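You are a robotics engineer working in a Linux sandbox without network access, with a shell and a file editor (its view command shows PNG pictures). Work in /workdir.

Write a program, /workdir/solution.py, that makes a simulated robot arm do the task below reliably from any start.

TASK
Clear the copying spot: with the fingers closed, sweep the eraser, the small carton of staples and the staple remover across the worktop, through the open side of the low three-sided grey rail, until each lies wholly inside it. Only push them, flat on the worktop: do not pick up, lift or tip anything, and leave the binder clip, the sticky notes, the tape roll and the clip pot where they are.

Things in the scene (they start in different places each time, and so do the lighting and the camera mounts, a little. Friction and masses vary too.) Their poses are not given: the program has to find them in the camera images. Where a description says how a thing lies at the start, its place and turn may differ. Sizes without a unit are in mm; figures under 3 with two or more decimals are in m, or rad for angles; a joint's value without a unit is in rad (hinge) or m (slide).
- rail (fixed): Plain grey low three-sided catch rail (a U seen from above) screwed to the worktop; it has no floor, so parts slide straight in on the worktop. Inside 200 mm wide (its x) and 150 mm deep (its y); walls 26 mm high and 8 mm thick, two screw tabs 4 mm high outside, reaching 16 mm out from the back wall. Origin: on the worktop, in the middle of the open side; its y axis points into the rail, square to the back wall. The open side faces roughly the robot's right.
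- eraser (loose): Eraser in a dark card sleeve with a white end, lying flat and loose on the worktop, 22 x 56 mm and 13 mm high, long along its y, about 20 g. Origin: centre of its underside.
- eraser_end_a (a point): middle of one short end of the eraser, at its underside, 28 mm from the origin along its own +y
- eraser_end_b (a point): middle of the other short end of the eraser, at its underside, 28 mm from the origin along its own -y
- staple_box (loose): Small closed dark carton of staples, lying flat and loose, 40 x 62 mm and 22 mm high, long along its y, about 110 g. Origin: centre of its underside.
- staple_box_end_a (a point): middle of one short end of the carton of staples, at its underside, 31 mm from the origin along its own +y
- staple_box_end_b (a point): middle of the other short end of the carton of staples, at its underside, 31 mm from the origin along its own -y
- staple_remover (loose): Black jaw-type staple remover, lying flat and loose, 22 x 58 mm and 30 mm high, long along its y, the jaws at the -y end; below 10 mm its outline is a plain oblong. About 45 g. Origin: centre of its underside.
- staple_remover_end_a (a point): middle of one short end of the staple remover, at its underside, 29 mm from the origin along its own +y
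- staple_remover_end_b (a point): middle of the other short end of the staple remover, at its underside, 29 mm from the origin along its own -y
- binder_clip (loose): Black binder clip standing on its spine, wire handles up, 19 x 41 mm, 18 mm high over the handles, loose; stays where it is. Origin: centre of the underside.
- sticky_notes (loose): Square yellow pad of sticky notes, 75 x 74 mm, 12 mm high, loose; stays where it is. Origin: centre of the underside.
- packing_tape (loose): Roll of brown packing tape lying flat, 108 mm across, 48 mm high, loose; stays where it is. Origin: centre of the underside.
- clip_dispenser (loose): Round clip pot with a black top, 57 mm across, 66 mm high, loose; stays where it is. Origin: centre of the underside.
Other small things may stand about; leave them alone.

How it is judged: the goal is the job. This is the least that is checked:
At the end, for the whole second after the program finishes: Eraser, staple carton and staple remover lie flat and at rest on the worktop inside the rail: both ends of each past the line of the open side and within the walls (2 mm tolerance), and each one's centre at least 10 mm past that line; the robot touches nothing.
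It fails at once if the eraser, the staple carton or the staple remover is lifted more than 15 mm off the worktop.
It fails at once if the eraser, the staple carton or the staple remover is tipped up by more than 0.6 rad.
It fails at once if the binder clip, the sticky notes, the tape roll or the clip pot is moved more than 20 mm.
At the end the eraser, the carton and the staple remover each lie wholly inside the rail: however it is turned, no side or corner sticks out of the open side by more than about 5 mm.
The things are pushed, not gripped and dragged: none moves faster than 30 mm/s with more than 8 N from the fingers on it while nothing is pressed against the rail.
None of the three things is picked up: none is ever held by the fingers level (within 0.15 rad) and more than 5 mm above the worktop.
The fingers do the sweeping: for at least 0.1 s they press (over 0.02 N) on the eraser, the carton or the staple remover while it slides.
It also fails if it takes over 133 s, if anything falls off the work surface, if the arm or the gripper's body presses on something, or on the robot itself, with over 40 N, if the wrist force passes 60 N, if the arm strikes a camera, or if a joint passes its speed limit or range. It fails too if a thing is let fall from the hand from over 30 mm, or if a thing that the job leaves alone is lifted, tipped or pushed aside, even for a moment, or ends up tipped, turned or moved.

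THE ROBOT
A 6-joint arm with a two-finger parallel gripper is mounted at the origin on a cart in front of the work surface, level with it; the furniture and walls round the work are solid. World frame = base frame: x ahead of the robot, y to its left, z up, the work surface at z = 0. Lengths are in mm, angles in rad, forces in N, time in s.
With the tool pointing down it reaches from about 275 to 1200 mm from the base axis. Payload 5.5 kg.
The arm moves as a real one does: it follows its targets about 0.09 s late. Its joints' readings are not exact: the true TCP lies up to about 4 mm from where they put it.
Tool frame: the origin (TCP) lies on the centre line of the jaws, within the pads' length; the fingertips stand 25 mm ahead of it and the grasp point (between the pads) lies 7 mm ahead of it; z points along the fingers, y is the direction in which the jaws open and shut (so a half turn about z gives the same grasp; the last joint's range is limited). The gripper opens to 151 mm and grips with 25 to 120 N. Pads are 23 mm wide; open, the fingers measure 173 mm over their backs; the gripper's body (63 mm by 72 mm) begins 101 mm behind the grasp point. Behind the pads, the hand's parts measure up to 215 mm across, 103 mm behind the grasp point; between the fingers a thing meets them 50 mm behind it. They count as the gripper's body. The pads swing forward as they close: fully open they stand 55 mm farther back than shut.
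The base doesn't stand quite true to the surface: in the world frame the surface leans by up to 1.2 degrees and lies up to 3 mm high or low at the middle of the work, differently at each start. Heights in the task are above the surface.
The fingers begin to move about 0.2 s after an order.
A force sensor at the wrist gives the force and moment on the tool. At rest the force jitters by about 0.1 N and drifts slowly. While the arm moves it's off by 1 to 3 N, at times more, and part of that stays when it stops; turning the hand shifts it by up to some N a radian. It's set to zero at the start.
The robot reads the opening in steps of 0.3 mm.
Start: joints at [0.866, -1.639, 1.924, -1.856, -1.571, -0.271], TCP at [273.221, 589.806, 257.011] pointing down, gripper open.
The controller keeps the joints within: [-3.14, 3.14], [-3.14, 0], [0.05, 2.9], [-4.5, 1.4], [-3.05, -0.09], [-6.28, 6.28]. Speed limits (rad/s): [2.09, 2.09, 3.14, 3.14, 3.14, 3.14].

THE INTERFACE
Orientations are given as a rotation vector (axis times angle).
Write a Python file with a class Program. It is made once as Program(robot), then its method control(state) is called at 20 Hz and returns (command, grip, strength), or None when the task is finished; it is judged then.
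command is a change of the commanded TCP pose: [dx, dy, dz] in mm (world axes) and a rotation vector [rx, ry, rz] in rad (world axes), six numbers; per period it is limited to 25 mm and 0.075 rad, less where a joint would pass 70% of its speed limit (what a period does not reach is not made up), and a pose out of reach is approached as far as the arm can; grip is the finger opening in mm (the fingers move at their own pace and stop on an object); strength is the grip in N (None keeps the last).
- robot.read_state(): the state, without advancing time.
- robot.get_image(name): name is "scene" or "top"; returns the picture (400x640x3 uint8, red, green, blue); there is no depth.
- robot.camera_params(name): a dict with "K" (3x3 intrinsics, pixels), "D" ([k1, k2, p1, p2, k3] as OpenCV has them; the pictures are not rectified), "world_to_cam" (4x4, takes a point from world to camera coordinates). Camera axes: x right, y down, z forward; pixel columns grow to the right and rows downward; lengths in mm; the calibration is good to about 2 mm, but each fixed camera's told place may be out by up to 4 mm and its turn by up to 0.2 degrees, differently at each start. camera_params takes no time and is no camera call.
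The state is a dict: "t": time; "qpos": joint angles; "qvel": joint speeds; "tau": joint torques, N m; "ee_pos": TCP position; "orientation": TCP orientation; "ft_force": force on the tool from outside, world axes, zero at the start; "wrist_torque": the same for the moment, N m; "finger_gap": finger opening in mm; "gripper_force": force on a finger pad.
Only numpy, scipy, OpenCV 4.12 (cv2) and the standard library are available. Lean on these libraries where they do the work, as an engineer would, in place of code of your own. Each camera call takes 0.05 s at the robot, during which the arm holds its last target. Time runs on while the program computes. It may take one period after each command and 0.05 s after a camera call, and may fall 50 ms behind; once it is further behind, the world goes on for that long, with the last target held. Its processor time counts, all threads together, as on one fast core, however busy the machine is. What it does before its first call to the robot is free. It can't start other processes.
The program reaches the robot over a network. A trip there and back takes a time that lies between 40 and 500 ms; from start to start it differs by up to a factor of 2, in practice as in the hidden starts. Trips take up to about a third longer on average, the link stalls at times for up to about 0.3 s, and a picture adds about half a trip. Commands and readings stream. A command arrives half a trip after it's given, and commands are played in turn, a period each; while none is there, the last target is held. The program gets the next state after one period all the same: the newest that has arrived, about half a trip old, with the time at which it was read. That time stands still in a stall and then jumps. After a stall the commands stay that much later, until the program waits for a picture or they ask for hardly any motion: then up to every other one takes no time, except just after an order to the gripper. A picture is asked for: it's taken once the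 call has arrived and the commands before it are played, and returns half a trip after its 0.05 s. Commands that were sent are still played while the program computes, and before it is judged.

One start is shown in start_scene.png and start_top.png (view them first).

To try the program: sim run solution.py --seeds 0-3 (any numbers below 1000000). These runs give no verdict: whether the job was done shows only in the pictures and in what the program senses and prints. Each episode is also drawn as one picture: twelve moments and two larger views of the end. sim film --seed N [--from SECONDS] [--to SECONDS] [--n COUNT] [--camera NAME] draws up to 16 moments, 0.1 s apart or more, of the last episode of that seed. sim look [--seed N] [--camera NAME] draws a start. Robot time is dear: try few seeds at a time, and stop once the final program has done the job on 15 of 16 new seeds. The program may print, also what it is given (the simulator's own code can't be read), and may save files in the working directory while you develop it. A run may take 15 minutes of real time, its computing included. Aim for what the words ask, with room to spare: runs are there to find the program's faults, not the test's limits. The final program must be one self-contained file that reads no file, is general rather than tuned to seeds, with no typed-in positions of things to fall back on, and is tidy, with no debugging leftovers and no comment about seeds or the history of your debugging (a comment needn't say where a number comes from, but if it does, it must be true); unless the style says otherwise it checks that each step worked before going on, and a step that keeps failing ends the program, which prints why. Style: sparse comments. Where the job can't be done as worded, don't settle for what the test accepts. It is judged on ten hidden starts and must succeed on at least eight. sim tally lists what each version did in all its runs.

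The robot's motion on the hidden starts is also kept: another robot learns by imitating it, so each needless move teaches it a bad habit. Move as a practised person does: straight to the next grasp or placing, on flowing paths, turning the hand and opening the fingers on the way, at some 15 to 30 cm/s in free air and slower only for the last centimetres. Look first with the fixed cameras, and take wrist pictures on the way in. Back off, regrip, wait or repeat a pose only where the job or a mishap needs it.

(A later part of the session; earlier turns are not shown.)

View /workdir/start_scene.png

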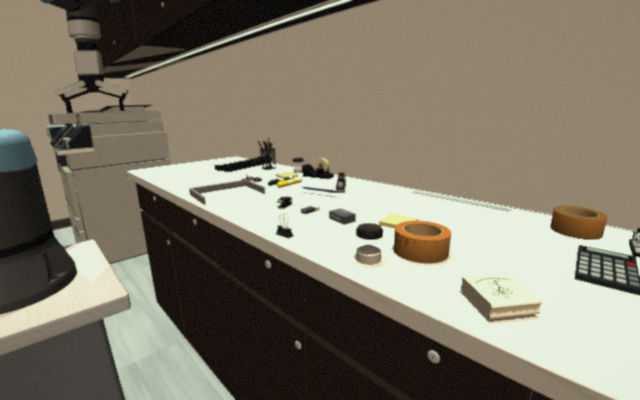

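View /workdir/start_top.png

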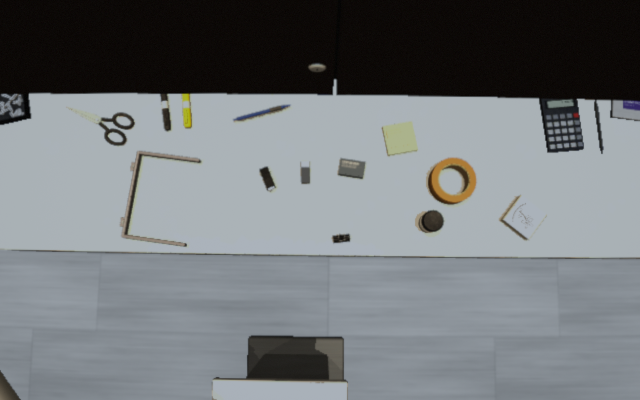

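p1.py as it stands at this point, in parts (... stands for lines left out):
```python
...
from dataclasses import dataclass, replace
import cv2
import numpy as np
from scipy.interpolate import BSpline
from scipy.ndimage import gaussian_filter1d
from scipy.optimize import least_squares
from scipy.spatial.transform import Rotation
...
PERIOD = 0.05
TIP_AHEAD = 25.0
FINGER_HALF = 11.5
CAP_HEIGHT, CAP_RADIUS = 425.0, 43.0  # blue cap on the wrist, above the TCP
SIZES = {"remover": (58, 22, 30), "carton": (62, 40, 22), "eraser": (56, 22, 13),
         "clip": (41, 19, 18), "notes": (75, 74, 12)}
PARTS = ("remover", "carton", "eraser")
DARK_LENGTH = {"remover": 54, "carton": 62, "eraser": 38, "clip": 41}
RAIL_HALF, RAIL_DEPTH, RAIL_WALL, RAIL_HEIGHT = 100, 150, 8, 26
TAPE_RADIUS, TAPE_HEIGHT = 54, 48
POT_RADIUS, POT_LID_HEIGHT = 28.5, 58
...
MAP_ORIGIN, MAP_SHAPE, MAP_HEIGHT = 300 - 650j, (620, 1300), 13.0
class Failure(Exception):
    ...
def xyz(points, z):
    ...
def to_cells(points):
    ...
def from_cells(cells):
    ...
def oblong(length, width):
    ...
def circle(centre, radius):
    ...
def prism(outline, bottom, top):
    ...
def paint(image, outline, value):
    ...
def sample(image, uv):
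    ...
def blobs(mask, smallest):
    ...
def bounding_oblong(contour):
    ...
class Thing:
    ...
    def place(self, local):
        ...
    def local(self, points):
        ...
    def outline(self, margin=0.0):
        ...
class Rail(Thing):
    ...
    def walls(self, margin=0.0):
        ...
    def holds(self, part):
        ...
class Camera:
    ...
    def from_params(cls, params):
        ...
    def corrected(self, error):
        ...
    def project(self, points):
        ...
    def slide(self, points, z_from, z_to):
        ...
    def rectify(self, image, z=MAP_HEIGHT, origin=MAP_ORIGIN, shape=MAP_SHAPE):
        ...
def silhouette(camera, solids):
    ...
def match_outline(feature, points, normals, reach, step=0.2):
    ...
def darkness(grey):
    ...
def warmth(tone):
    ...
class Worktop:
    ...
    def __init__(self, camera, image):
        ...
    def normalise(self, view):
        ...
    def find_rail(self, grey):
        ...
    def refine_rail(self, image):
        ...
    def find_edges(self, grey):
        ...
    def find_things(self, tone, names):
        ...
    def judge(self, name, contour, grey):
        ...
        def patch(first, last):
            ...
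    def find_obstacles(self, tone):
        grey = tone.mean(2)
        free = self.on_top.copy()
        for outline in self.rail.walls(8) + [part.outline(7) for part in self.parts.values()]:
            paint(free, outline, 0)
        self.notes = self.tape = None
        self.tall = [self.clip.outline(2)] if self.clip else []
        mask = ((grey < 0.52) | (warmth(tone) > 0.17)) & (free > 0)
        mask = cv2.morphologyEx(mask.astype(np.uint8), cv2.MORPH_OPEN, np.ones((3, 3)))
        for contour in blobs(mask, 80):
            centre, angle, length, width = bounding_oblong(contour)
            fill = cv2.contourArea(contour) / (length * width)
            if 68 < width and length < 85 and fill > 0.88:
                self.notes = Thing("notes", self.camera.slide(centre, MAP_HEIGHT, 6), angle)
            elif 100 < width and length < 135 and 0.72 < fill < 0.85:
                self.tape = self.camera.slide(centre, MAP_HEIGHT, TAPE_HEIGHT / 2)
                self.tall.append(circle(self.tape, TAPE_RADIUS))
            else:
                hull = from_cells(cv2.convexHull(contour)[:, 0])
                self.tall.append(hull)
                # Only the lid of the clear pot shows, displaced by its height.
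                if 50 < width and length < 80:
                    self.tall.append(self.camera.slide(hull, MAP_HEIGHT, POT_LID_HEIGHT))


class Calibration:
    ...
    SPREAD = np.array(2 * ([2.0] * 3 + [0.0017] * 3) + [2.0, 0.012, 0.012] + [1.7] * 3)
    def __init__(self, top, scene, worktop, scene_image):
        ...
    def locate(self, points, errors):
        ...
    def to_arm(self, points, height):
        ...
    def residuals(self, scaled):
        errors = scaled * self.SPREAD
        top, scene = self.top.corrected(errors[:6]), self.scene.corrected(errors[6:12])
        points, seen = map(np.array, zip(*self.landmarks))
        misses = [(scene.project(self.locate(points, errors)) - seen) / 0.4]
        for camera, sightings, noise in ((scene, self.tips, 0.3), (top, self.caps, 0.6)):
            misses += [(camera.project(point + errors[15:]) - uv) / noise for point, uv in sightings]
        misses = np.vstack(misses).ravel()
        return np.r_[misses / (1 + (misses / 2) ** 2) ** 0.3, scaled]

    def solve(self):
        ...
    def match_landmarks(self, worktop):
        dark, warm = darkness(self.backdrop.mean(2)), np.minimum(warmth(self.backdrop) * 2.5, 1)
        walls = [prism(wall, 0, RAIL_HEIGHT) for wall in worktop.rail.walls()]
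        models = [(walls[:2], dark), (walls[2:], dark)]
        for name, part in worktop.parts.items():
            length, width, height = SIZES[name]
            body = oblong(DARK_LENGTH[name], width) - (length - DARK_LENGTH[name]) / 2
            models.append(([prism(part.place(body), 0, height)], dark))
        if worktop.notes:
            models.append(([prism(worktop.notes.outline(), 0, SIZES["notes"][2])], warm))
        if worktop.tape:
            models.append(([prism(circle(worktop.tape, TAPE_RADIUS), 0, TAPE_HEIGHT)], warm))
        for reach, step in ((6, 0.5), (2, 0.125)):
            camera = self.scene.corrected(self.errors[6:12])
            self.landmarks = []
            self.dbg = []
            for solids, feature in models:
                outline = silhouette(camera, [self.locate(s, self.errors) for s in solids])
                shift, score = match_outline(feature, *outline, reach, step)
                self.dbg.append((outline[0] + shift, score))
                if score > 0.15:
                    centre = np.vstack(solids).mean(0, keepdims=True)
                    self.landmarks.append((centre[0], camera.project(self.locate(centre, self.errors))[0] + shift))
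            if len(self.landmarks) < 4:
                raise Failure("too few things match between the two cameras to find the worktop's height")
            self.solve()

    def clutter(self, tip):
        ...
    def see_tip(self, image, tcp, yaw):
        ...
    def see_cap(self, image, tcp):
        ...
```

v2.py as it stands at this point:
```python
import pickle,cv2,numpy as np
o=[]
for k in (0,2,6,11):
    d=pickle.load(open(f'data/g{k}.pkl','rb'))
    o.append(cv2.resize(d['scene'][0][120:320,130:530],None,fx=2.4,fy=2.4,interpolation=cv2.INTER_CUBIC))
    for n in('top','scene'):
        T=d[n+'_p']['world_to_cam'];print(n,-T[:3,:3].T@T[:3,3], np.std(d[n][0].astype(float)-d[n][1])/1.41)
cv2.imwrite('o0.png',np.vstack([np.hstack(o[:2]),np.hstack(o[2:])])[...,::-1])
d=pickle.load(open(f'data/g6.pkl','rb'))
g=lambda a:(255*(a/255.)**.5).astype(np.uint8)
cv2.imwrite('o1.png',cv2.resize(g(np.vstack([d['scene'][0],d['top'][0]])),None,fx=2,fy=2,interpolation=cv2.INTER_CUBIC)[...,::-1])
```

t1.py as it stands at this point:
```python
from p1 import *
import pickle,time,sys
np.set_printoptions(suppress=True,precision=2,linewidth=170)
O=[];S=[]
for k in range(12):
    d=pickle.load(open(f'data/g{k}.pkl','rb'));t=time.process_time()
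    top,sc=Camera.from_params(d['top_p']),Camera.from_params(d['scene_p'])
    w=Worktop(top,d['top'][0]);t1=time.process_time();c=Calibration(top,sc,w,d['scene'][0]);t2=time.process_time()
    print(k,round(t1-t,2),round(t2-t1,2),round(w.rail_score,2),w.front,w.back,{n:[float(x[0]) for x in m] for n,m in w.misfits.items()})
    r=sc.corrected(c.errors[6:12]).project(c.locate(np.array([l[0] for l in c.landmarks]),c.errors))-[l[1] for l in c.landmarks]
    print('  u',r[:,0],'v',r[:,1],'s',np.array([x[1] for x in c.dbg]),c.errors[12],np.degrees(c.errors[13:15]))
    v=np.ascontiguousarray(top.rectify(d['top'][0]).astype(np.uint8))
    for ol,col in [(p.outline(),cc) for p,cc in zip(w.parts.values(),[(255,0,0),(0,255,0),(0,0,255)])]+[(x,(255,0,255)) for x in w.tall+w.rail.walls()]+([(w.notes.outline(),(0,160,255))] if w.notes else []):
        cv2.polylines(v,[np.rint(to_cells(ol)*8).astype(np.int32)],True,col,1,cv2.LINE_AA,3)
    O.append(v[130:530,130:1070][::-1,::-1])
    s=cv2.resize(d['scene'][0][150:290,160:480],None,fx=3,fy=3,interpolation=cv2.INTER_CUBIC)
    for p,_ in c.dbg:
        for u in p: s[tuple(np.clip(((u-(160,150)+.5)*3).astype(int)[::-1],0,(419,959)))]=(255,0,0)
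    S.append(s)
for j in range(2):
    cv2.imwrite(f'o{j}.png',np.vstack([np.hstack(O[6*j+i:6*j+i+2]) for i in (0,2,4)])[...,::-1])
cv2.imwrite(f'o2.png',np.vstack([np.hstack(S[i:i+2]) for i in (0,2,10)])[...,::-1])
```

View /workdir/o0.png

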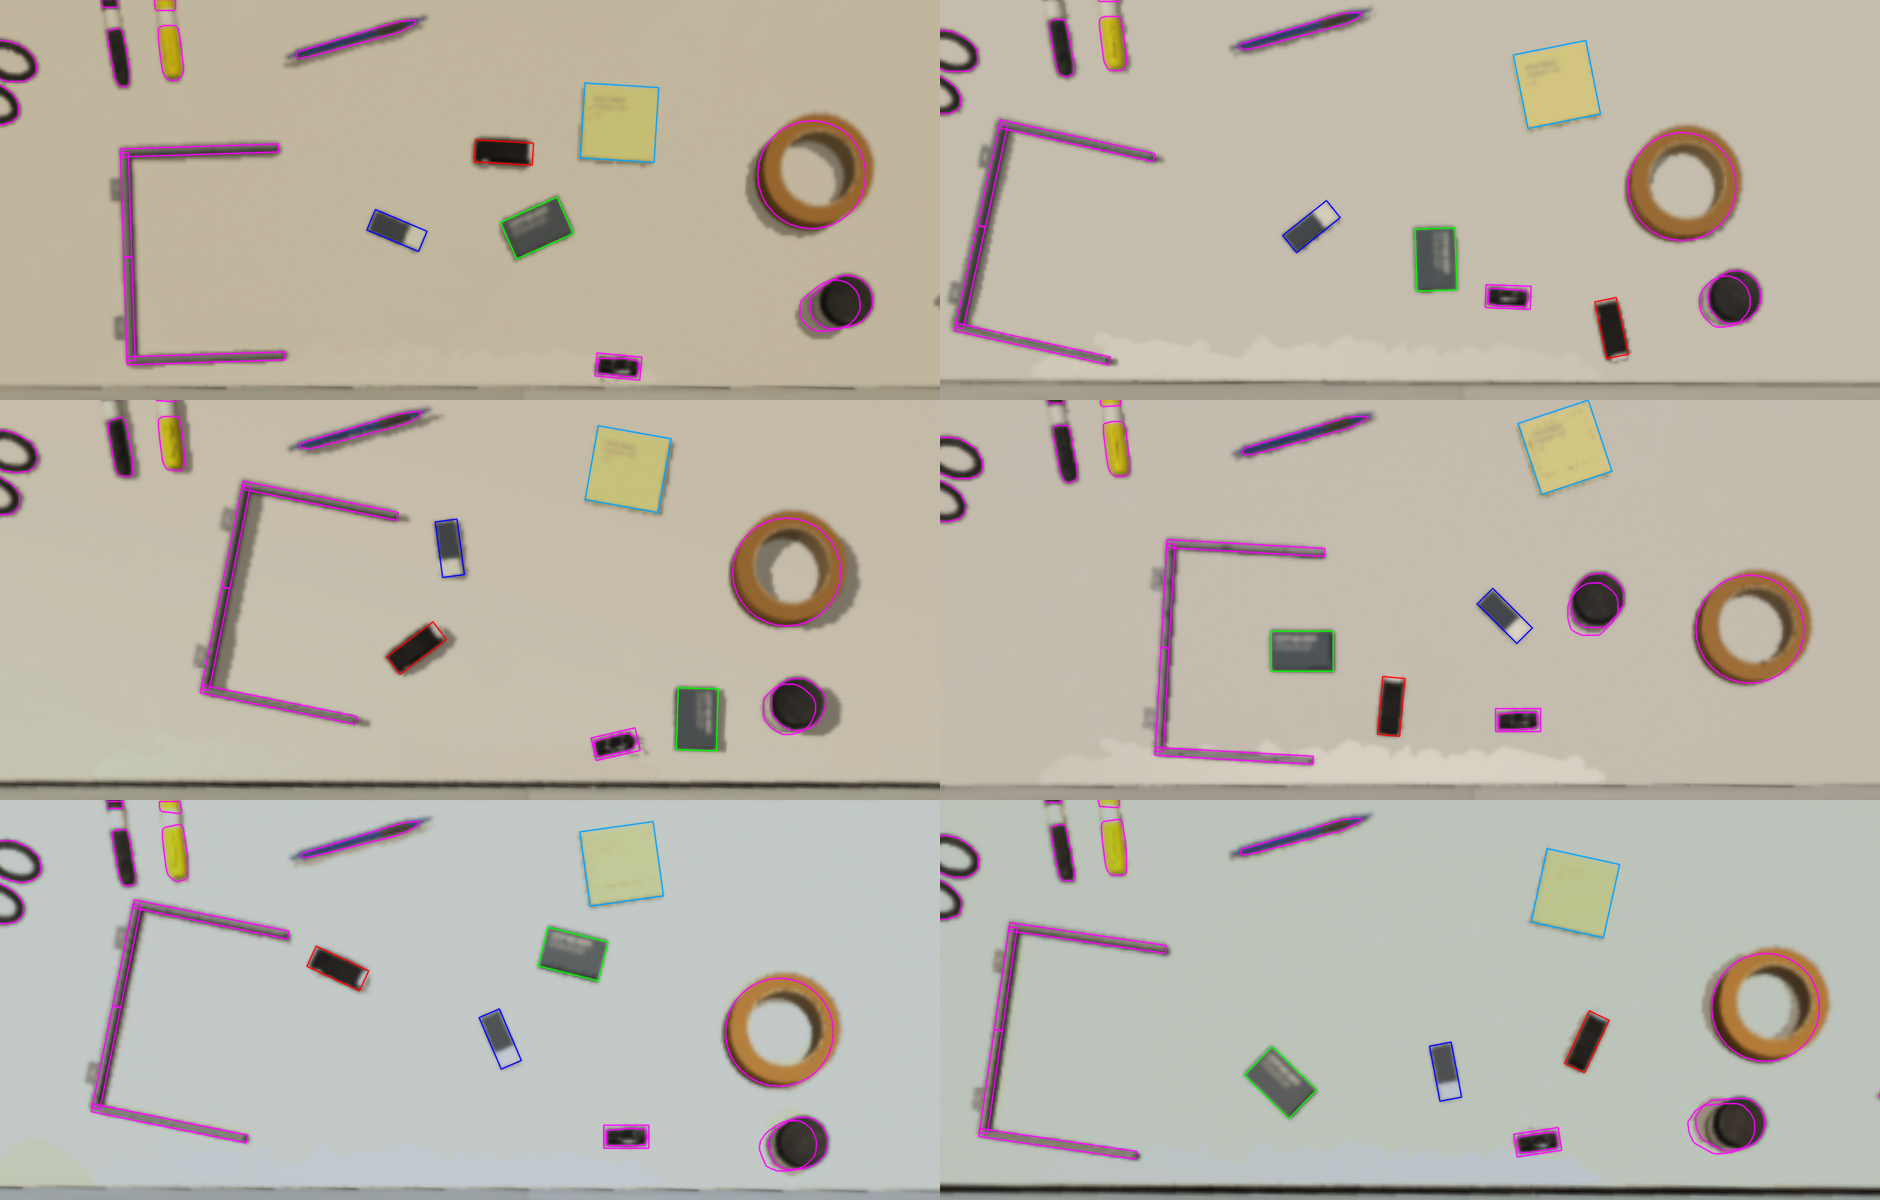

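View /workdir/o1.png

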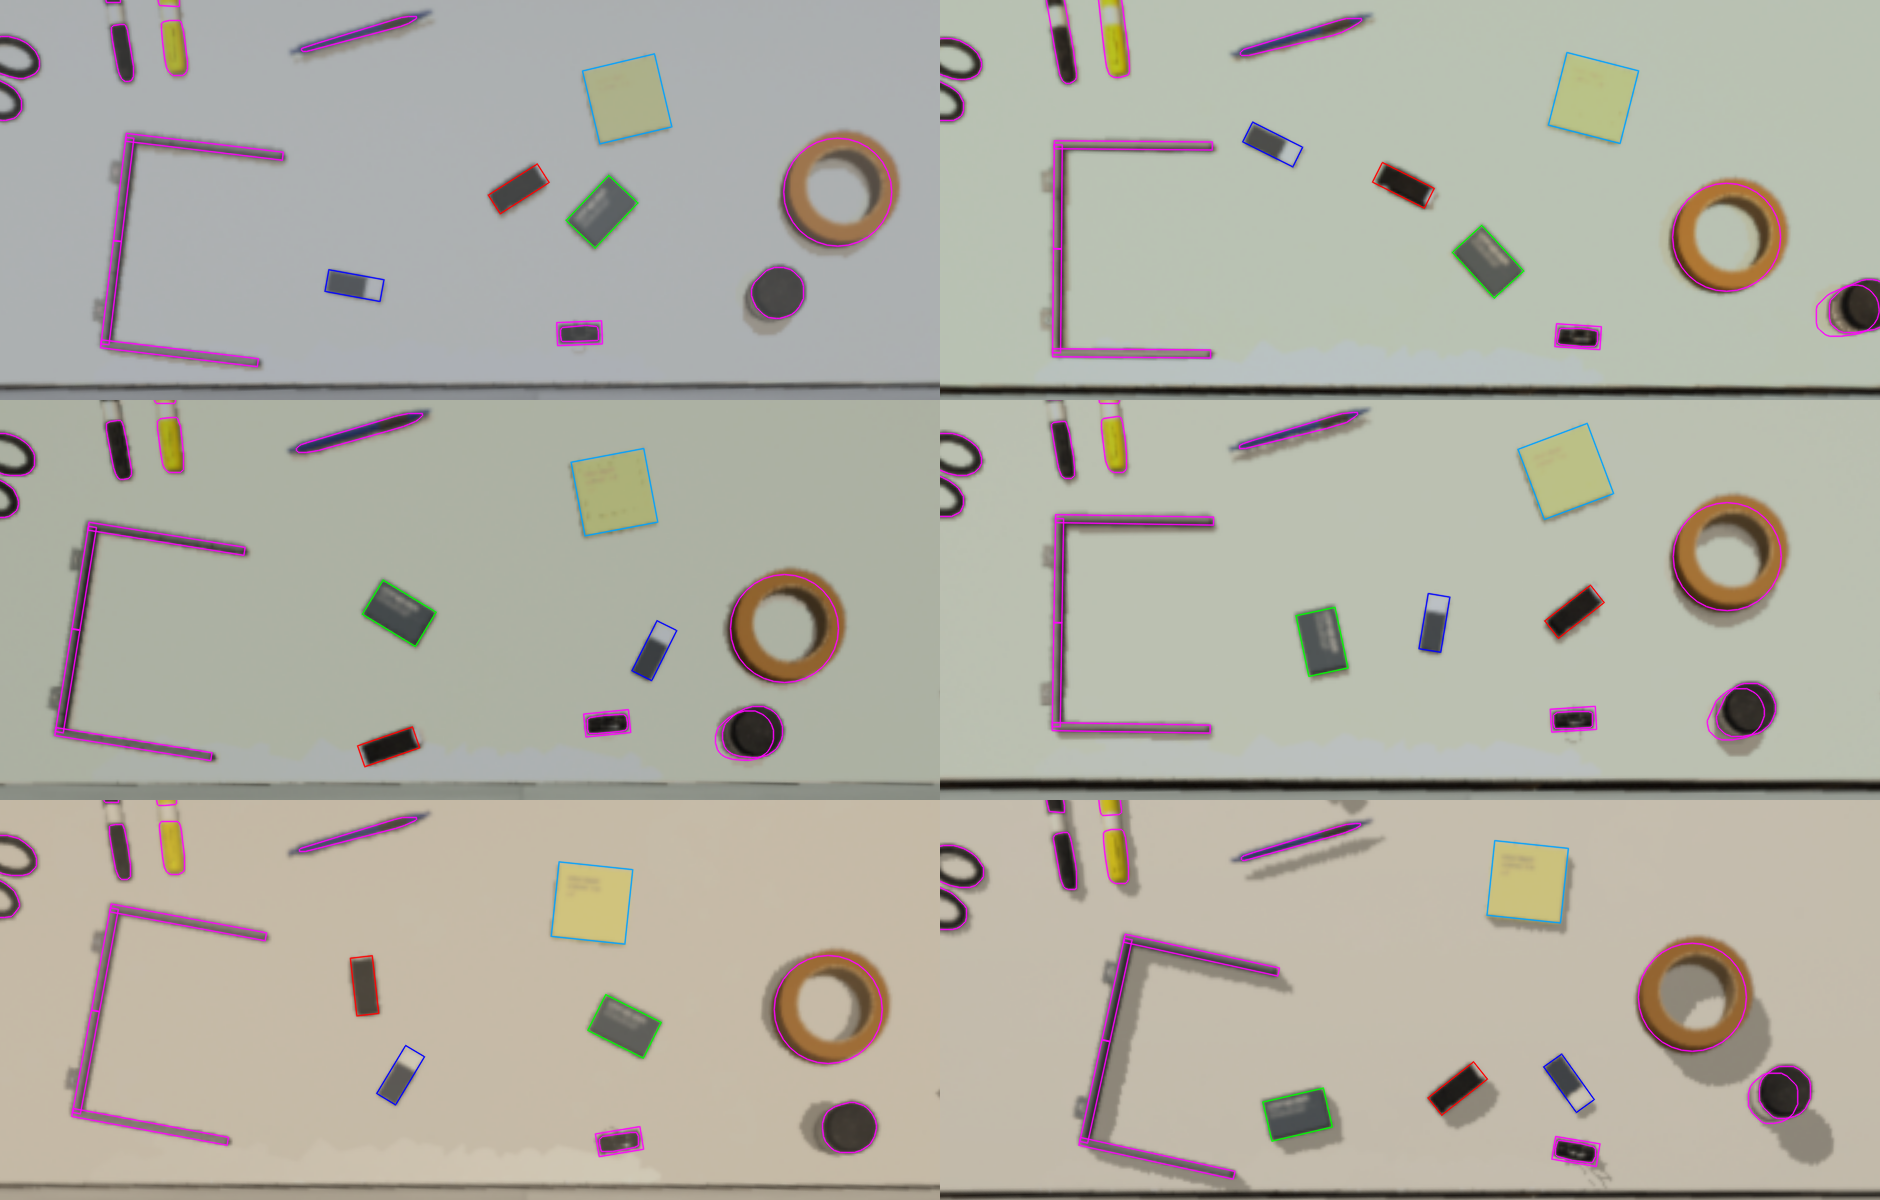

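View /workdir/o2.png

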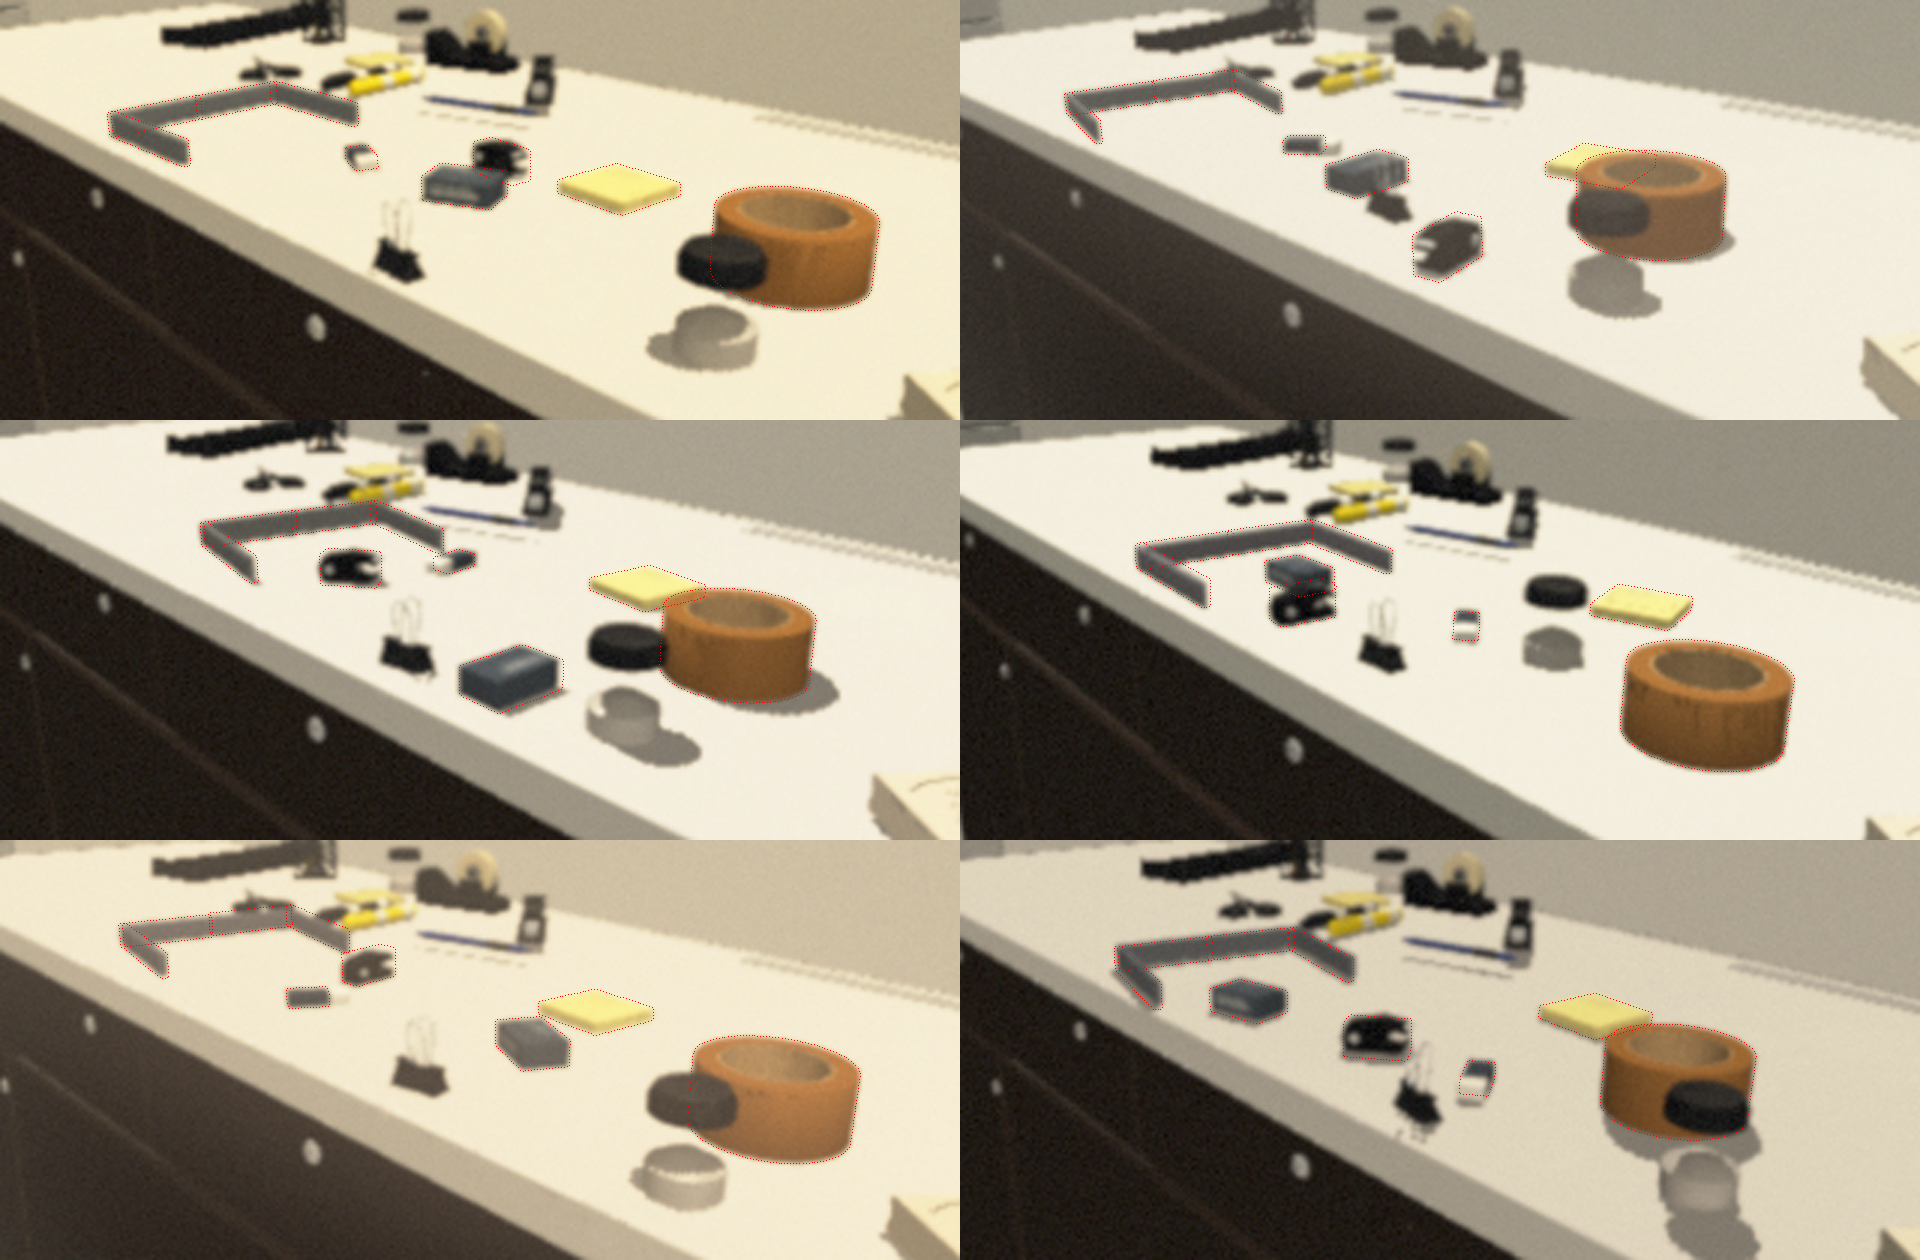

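```bash
cd /workdir; python3 - <<'E'
s=open('p1.py').read()
s=s.replace("""                if 50 < width and length < 80:
                    self.tall.append(self.camera.slide(hull, MAP_HEIGHT, POT_LID_HEIGHT))""","""                if 42 < width and length < 90:
                    self.tall.append(circle(self.camera.slide(centre, MAP_HEIGHT, POT_LID_HEIGHT), POT_RADIUS + 2))""")
s=s.replace("""        models = [(walls[:2], dark), (walls[2:], dark)]
        for name, part in worktop.parts.items():
            length, width, height = SIZES[name]
""","""        models = [(walls[:2], dark, 0.35), (walls[2:], dark, 0.45)]
        for name, noise in (("carton", 0.4), ("eraser", 0.7), ("remover", 1.2)):
            part, (length, width, height) = worktop.parts[name], SIZES[name]
""").replace("0, height)], dark))","0, height)], dark, noise))").replace("[2])], warm))","[2])], warm, 0.4))").replace("HEIGHT)], warm))","HEIGHT)], warm, 0.4))")
s=s.replace("for solids, feature in","for solids, feature, noise in").replace("self.errors))[0] + shift))\n            if len","self.errors))[0] + shift, noise))\n            if len")
s=s.replace("points, seen = map","points, seen, noises = map").replace("- seen) / 0.4]","- seen) / noises[:, None]]")
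open('p1.py','w').write(s)
E
cat > p2.py <<'E'


STEP = 14.0
GAP = 11.0  # between fingers and part when the hand comes down
FINGER_RIM = FINGER_HALF * np.array([1 + 1j, 1j, -1 + 1j, -1, -1 - 1j, -1j, 1 - 1j])
KNUCKLES, KNUCKLE_RADIUS = np.array([18j, -18j]), 17.0
NEW_GRIP_COST = 260.0


@dataclass
class Stroke:
    """One push: the part's centre and the pushing direction along the way."""
    name: str
    face: int  # quarter turns from the part's long axis to the pushing direction
    centres: np.ndarray
    headings: np.ndarray

    def fingers(self):
        return self.centres - (half_depth(self.name, self.face) + FINGER_HALF) * np.exp(1j * self.headings)

    def result(self):
        return Thing(self.name, self.centres[-1], self.headings[-1] - self.face * np.pi / 2)


def half_depth(name, face):
    return np.take(SIZES[name], np.asarray(face) % 2) / 2


def look_up(field, points):
    return sample(field, to_cells(points) / 2)


def crowding(clearance):
    return np.where(clearance < 0, np.inf, 5 * np.clip(1 - clearance / 16, 0, 1) ** 2)


class Planner:
    """Beam search over arcs gentle enough for a part to stay flat against the fingers."""

    NODE = np.dtype([("centre", complex), ("heading", float), ("face", int), ("turn", float),
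                     ("cost", float), ("parent", int)])

    def __init__(self, worktop):
        self.rail = worktop.rail
        self.limits = worktop.front + 25, worktop.back - 25
        self.tall = self.distances(worktop.tall)
        self.fixed = np.minimum(self.tall - 7, self.distances(self.rail.walls()) - 4)
        if worktop.notes:
            self.fixed = np.minimum(self.fixed, self.distances([worktop.notes.outline()]) - 7)

    @staticmethod
    def distances(outlines):
        free = np.ones(MAP_SHAPE, np.uint8)
        for outline in outlines:
            paint(free, outline, 0)
        return 2 * cv2.distanceTransform(np.ascontiguousarray(free[::2, ::2]), cv2.DIST_L2, 5) - 1

    def hand_clearance(self, name, nodes, field, gap):
        direction = np.exp(1j * nodes["heading"])[:, None]
        depth = half_depth(name, nodes["face"])[:, None]
        fingers = nodes["centre"][:, None] - (depth + FINGER_HALF + gap) * direction
        return np.minimum(look_up(field, fingers + FINGER_RIM * direction).min(1),
                          look_up(self.tall, fingers + KNUCKLES * direction).min(1) - KNUCKLE_RADIUS)

    @staticmethod
    def rim(name, nodes):
        corners = oblong(*SIZES[name][:2])
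        sides = zip(corners, np.roll(corners, -1))
        rim = np.concatenate([np.linspace(a, b, int(abs(b - a) / 15) + 1, endpoint=False) for a, b in sides])
        return nodes["centre"][:, None] + rim * np.exp(1j * (nodes["heading"] - nodes["face"] * np.pi / 2))[:, None]

    def engage(self, name, nodes, parents, field, turns):
        """Set the fingers to other faces of the part."""
        new = np.repeat(nodes, len(turns))
        quarter = np.tile(turns, len(nodes))
        new["heading"] += quarter * np.pi / 2
        new["face"] = (new["face"] + quarter) % 4
        new["turn"], new["parent"] = 0, np.repeat(parents, len(turns))
        new["cost"] += 25 * crowding(self.hand_clearance(name, new, field, GAP)) + 50 * (new["face"] % 2 == 0)
        return new[np.isfinite(new["cost"])]

    def advance(self, name, nodes, parents, field):
        new = np.repeat(nodes, 5)
        turn = np.tile(np.linspace(-1, 1, 5), len(nodes))
        depth = half_depth(name, new["face"])
        # Turning about a point ahead of the centre keeps the line of force well within the fingers.
        angle = turn * STEP / np.maximum(70, (depth ** 2 / 2 + 150) / 4)
        before, after = np.exp(1j * new["heading"]), np.exp(1j * (new["heading"] + angle))
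        new["centre"] += STEP * before * np.exp(0.5j * angle) + depth / 2 * (before - after)
        new["heading"] += angle
        clearance = np.minimum(look_up(field, self.rim(name, new)).min(1), self.hand_clearance(name, new, field, 0))
        new["cost"] += STEP * (1 + 0.7 * (new["face"] % 2 == 0) + 0.5 * turn ** 2 + crowding(clearance))
        new["cost"] += 6 * (turn - new["turn"]) ** 2
        new["turn"], new["parent"] = turn, np.repeat(parents, 5)
        x = new["centre"].real
        return new[np.isfinite(new["cost"]) & (x > self.limits[0]) & (x < self.limits[1])]

    def prune(self, nodes, width):
        local = self.rail.local(nodes["centre"])
        to_go = 110 + 1j * np.clip(local.imag, -60, 60) - local
        astray = np.abs(np.angle(to_go * np.exp(1j * (self.rail.angle - nodes["heading"]))))
        score = nodes["cost"] + 1.3 * np.abs(to_go) + 25 * astray ** 2 * (local.real < 30)
        nodes = nodes[np.argsort(score)]
        cells = np.rint([nodes["centre"].real / 5, nodes["centre"].imag / 5, nodes["heading"] / 0.15, nodes["face"]])
        first = np.unique(np.array([1, 1e3, 1e6, 1e9]) @ cells, return_index=True)[1]
        return nodes[np.sort(first)[:width]]

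    def grow(self, name, tree, front, field, width):
        layers, count, arrived = [tree], len(tree), np.inf
        for _ in range(60):
            front = self.prune(front[front["cost"] < arrived + 220], width)
            if not len(front):
                break
            layers.append(front)
            arrived = min(arrived, front["cost"][self.margin(name, front) > 18].min(initial=np.inf))
            indices, count = count + np.arange(len(front)), count + len(front)
            front = self.advance(name, front, indices, field)
        return np.concatenate(layers)

    def margin(self, name, nodes):
        """How far the part lies past the open side of the rail."""
        corners = self.rail.local(self.rim(name, nodes))
        inside = (np.abs(corners.imag).max(1) < RAIL_HALF) & (corners.real.max(1) < RAIL_DEPTH)
        return np.where(inside, corners.real.min(1), -np.inf)

    @staticmethod
    def strokes(name, tree, index):
        chain = []
        while index >= 0:
            chain.insert(0, index)
            index = tree["parent"][index]
        legs = np.split(tree[chain], np.flatnonzero(np.diff(tree["face"][chain])) + 1)
        return [Stroke(name, leg["face"][0], leg["centre"], leg["heading"]) for leg in legs if len(leg) > 1]

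    def routes(self, part, others, last, width):
        """The best way into the left, middle and right of the rail, as (cost, strokes)."""
        name = part.name
        field = np.minimum(self.fixed, self.distances([other.outline() for other in others]) - 2)
        root = np.array([(part.centre, part.angle, 0, 0, 0, -1)], self.NODE)
        # A part that starts in a tight place has to be allowed to leave it.
        field = field + max(0, 2 - look_up(field, self.rim(name, root)).min())
        direct = abs(self.rail.place(60) - part.centre)
        tree = self.grow(name, root[:0], self.engage(name, root, [-1], field, np.arange(4)), field, width)
        margin = self.margin(name, tree)
        if len(tree) and tree["cost"][margin > 18].min(initial=np.inf) > 1.5 * direct + NEW_GRIP_COST + 100:
            stops = np.flatnonzero((tree["parent"] >= 0) & (tree["cost"] < 500))
            again = self.engage(name, tree[stops], stops, field, np.array([-1, 1]))
            again["cost"] += NEW_GRIP_COST
            tree = self.grow(name, tree, again, field, 2 * width)
            margin = self.margin(name, tree)
        ends = np.flatnonzero(margin > 18)
        cost = tree["cost"][ends] - direct + 2.5 * np.maximum((32 if last else 85) - margin[ends], 0)
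        lane = np.digitize(self.rail.local(tree["centre"][ends]).imag, [-28, 28])
        best = [np.argmin(np.where(lane == k, cost, np.inf)) for k in np.unique(lane)]
        return [(cost[i], self.strokes(name, tree, ends[i])) for i in best]

    def plan(self, parts):
        """The strokes that bring in every part still outside, with the order and places chosen together."""
        todo = [name for name, part in parts.items() if not self.rail.holds(part)]
        for keep, width in ((2, 120), (8, 400)):
            plans = [(0.0, [], parts, todo)]
            for _ in todo:
                longer = []
                for cost, strokes, lying, left in plans[:keep]:
                    for name in left:
                        rest = [n for n in left if n != name]
                        others = [part for n, part in lying.items() if n != name]
                        queue_jump = 0.3 * sum(max(0, self.rail.local(lying[n].centre).real
                                                   - self.rail.local(lying[name].centre).real) for n in rest)
                        for extra, route in self.routes(lying[name], others, not rest, width):
                            longer.append((cost + extra + queue_jump, strokes + route,
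                                           {**lying, name: route[-1].result()}, rest))
                plans = sorted(longer, key=lambda plan: plan[0])
            if plans and (plans[0][0] < 400 * len(todo) or keep > 2):
                self.cost = plans[0][0]
                return plans[0][1]
        raise Failure("there is no clear way to push " + ", ".join(todo) + " into the rail")
E
cat > t2.py <<'E'
import os;os.system('cat p1.py p2.py > pp.py')
from pp import *
import pickle,time,sys,glob,cProfile
O=[]
def draw(top,im,w,plan):
    v=np.ascontiguousarray(top.rectify(im).astype(np.uint8))
    def pl(ol,col,cl=True):cv2.polylines(v,[np.rint(to_cells(ol)*8).astype(np.int32)],cl,col,1,cv2.LINE_AA,3)
    for s,col in zip(plan,[(255,0,0),(0,150,0),(0,0,255),(255,0,255),(0,255,255),(0,0,0)]):
        pl(s.centres,col,False);pl(s.result().outline(),col)
        for c,h in list(zip(s.centres,s.headings))[::4]:pl(Thing(s.name,c,h-s.face*np.pi/2).outline(),tuple(x//2+100 for x in col))
        pl(s.fingers()[0]+np.exp(1j*s.headings[0])*(oblong(23,23)-GAP),col)
    return v[130:530,130:1070][::-1,::-1]
if __name__=='__main__':
  for k in range(12):
    d=pickle.load(open(f'data/g{k}.pkl','rb'))
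    top=Camera.from_params(d['top_p'])
    if k==1:cProfile.run("Worktop(top,d['top'][0])",'prof')
    w=Worktop(top,d['top'][0]);t=time.process_time();P=Planner(w);plan=P.plan(w.parts)
    print(k,round(time.process_time()-t,2),round(P.cost),[(s.name,int(s.face)) for s in plan])
    O.append(draw(top,d['top'][0],w,plan))
  for j in range(2):
    cv2.imwrite(f'o{j}.png',np.vstack([np.hstack(O[6*j+i:6*j+i+2]) for i in (0,2,4)])[...,::-1])
  import pstats;pstats.Stats('prof').sort_stats('tottime').print_stats(8)
E
OPENBLAS_NUM_THREADS=1 python3 t2.py
```

View /workdir/o0.png

View /workdir/o1.png

```text
0 0.31 642 [('eraser', 3), ('remover', 1), ('carton', 3)]
1 0.67 749 [('eraser', 1), ('remover', 1), ('carton', 0), ('carton', 1)]
2 0.55 655 [('remover', 1), ('eraser', 3), ('carton', 2), ('carton', 3)]
3 0.26 424 [('carton', 0), ('remover', 1), ('eraser', 3)]
4 0.52 597 [('remover', 1), ('eraser', 3), ('carton', 0), ('carton', 1)]
5 0.41 339 [('eraser', 3), ('carton', 1), ('remover', 1)]
6 0.87 888 [('eraser', 2), ('remover', 2), ('remover', 1), ('carton', 3)]
7 0.34 201 [('eraser', 3), ('remover', 1), ('carton', 1)]
8 0.44 216 [('remover', 3), ('carton', 1), ('eraser', 1)]
9 0.46 140 [('carton', 1), ('eraser', 1), ('remover', 1)]
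10 0.48 199 [('remover', 1), ('eraser', 1), ('carton', 1)]
11 0.57 396 [('carton', 3), ('remover', 1), ('eraser', 3)]
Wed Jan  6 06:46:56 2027    prof

         35238 function calls in 1.111 seconds

   Ordered by: internal time
   List reduced from 222 to 8 due to restriction <8>

   ncalls  tottime  percall  cumtime  percall filename:lineno(function)
       31    0.605    0.020    0.605    0.020 {filter2D}
        1    0.180    0.180    0.182    0.182 /workdir/pp.py:209(normalise)
      559    0.070    0.000    0.070    0.000 {method 'reduce' of 'numpy.ufunc' objects}
       11    0.036    0.003    0.060    0.005 /workdir/pp.py:169(match_outline)
       45    0.033    0.001    0.033    0.001 {findContours}
        1    0.031    0.031    0.129    0.129 /workdir/pp.py:258(find_things)
      114    0.030    0.000    0.030    0.000 {remap}
```

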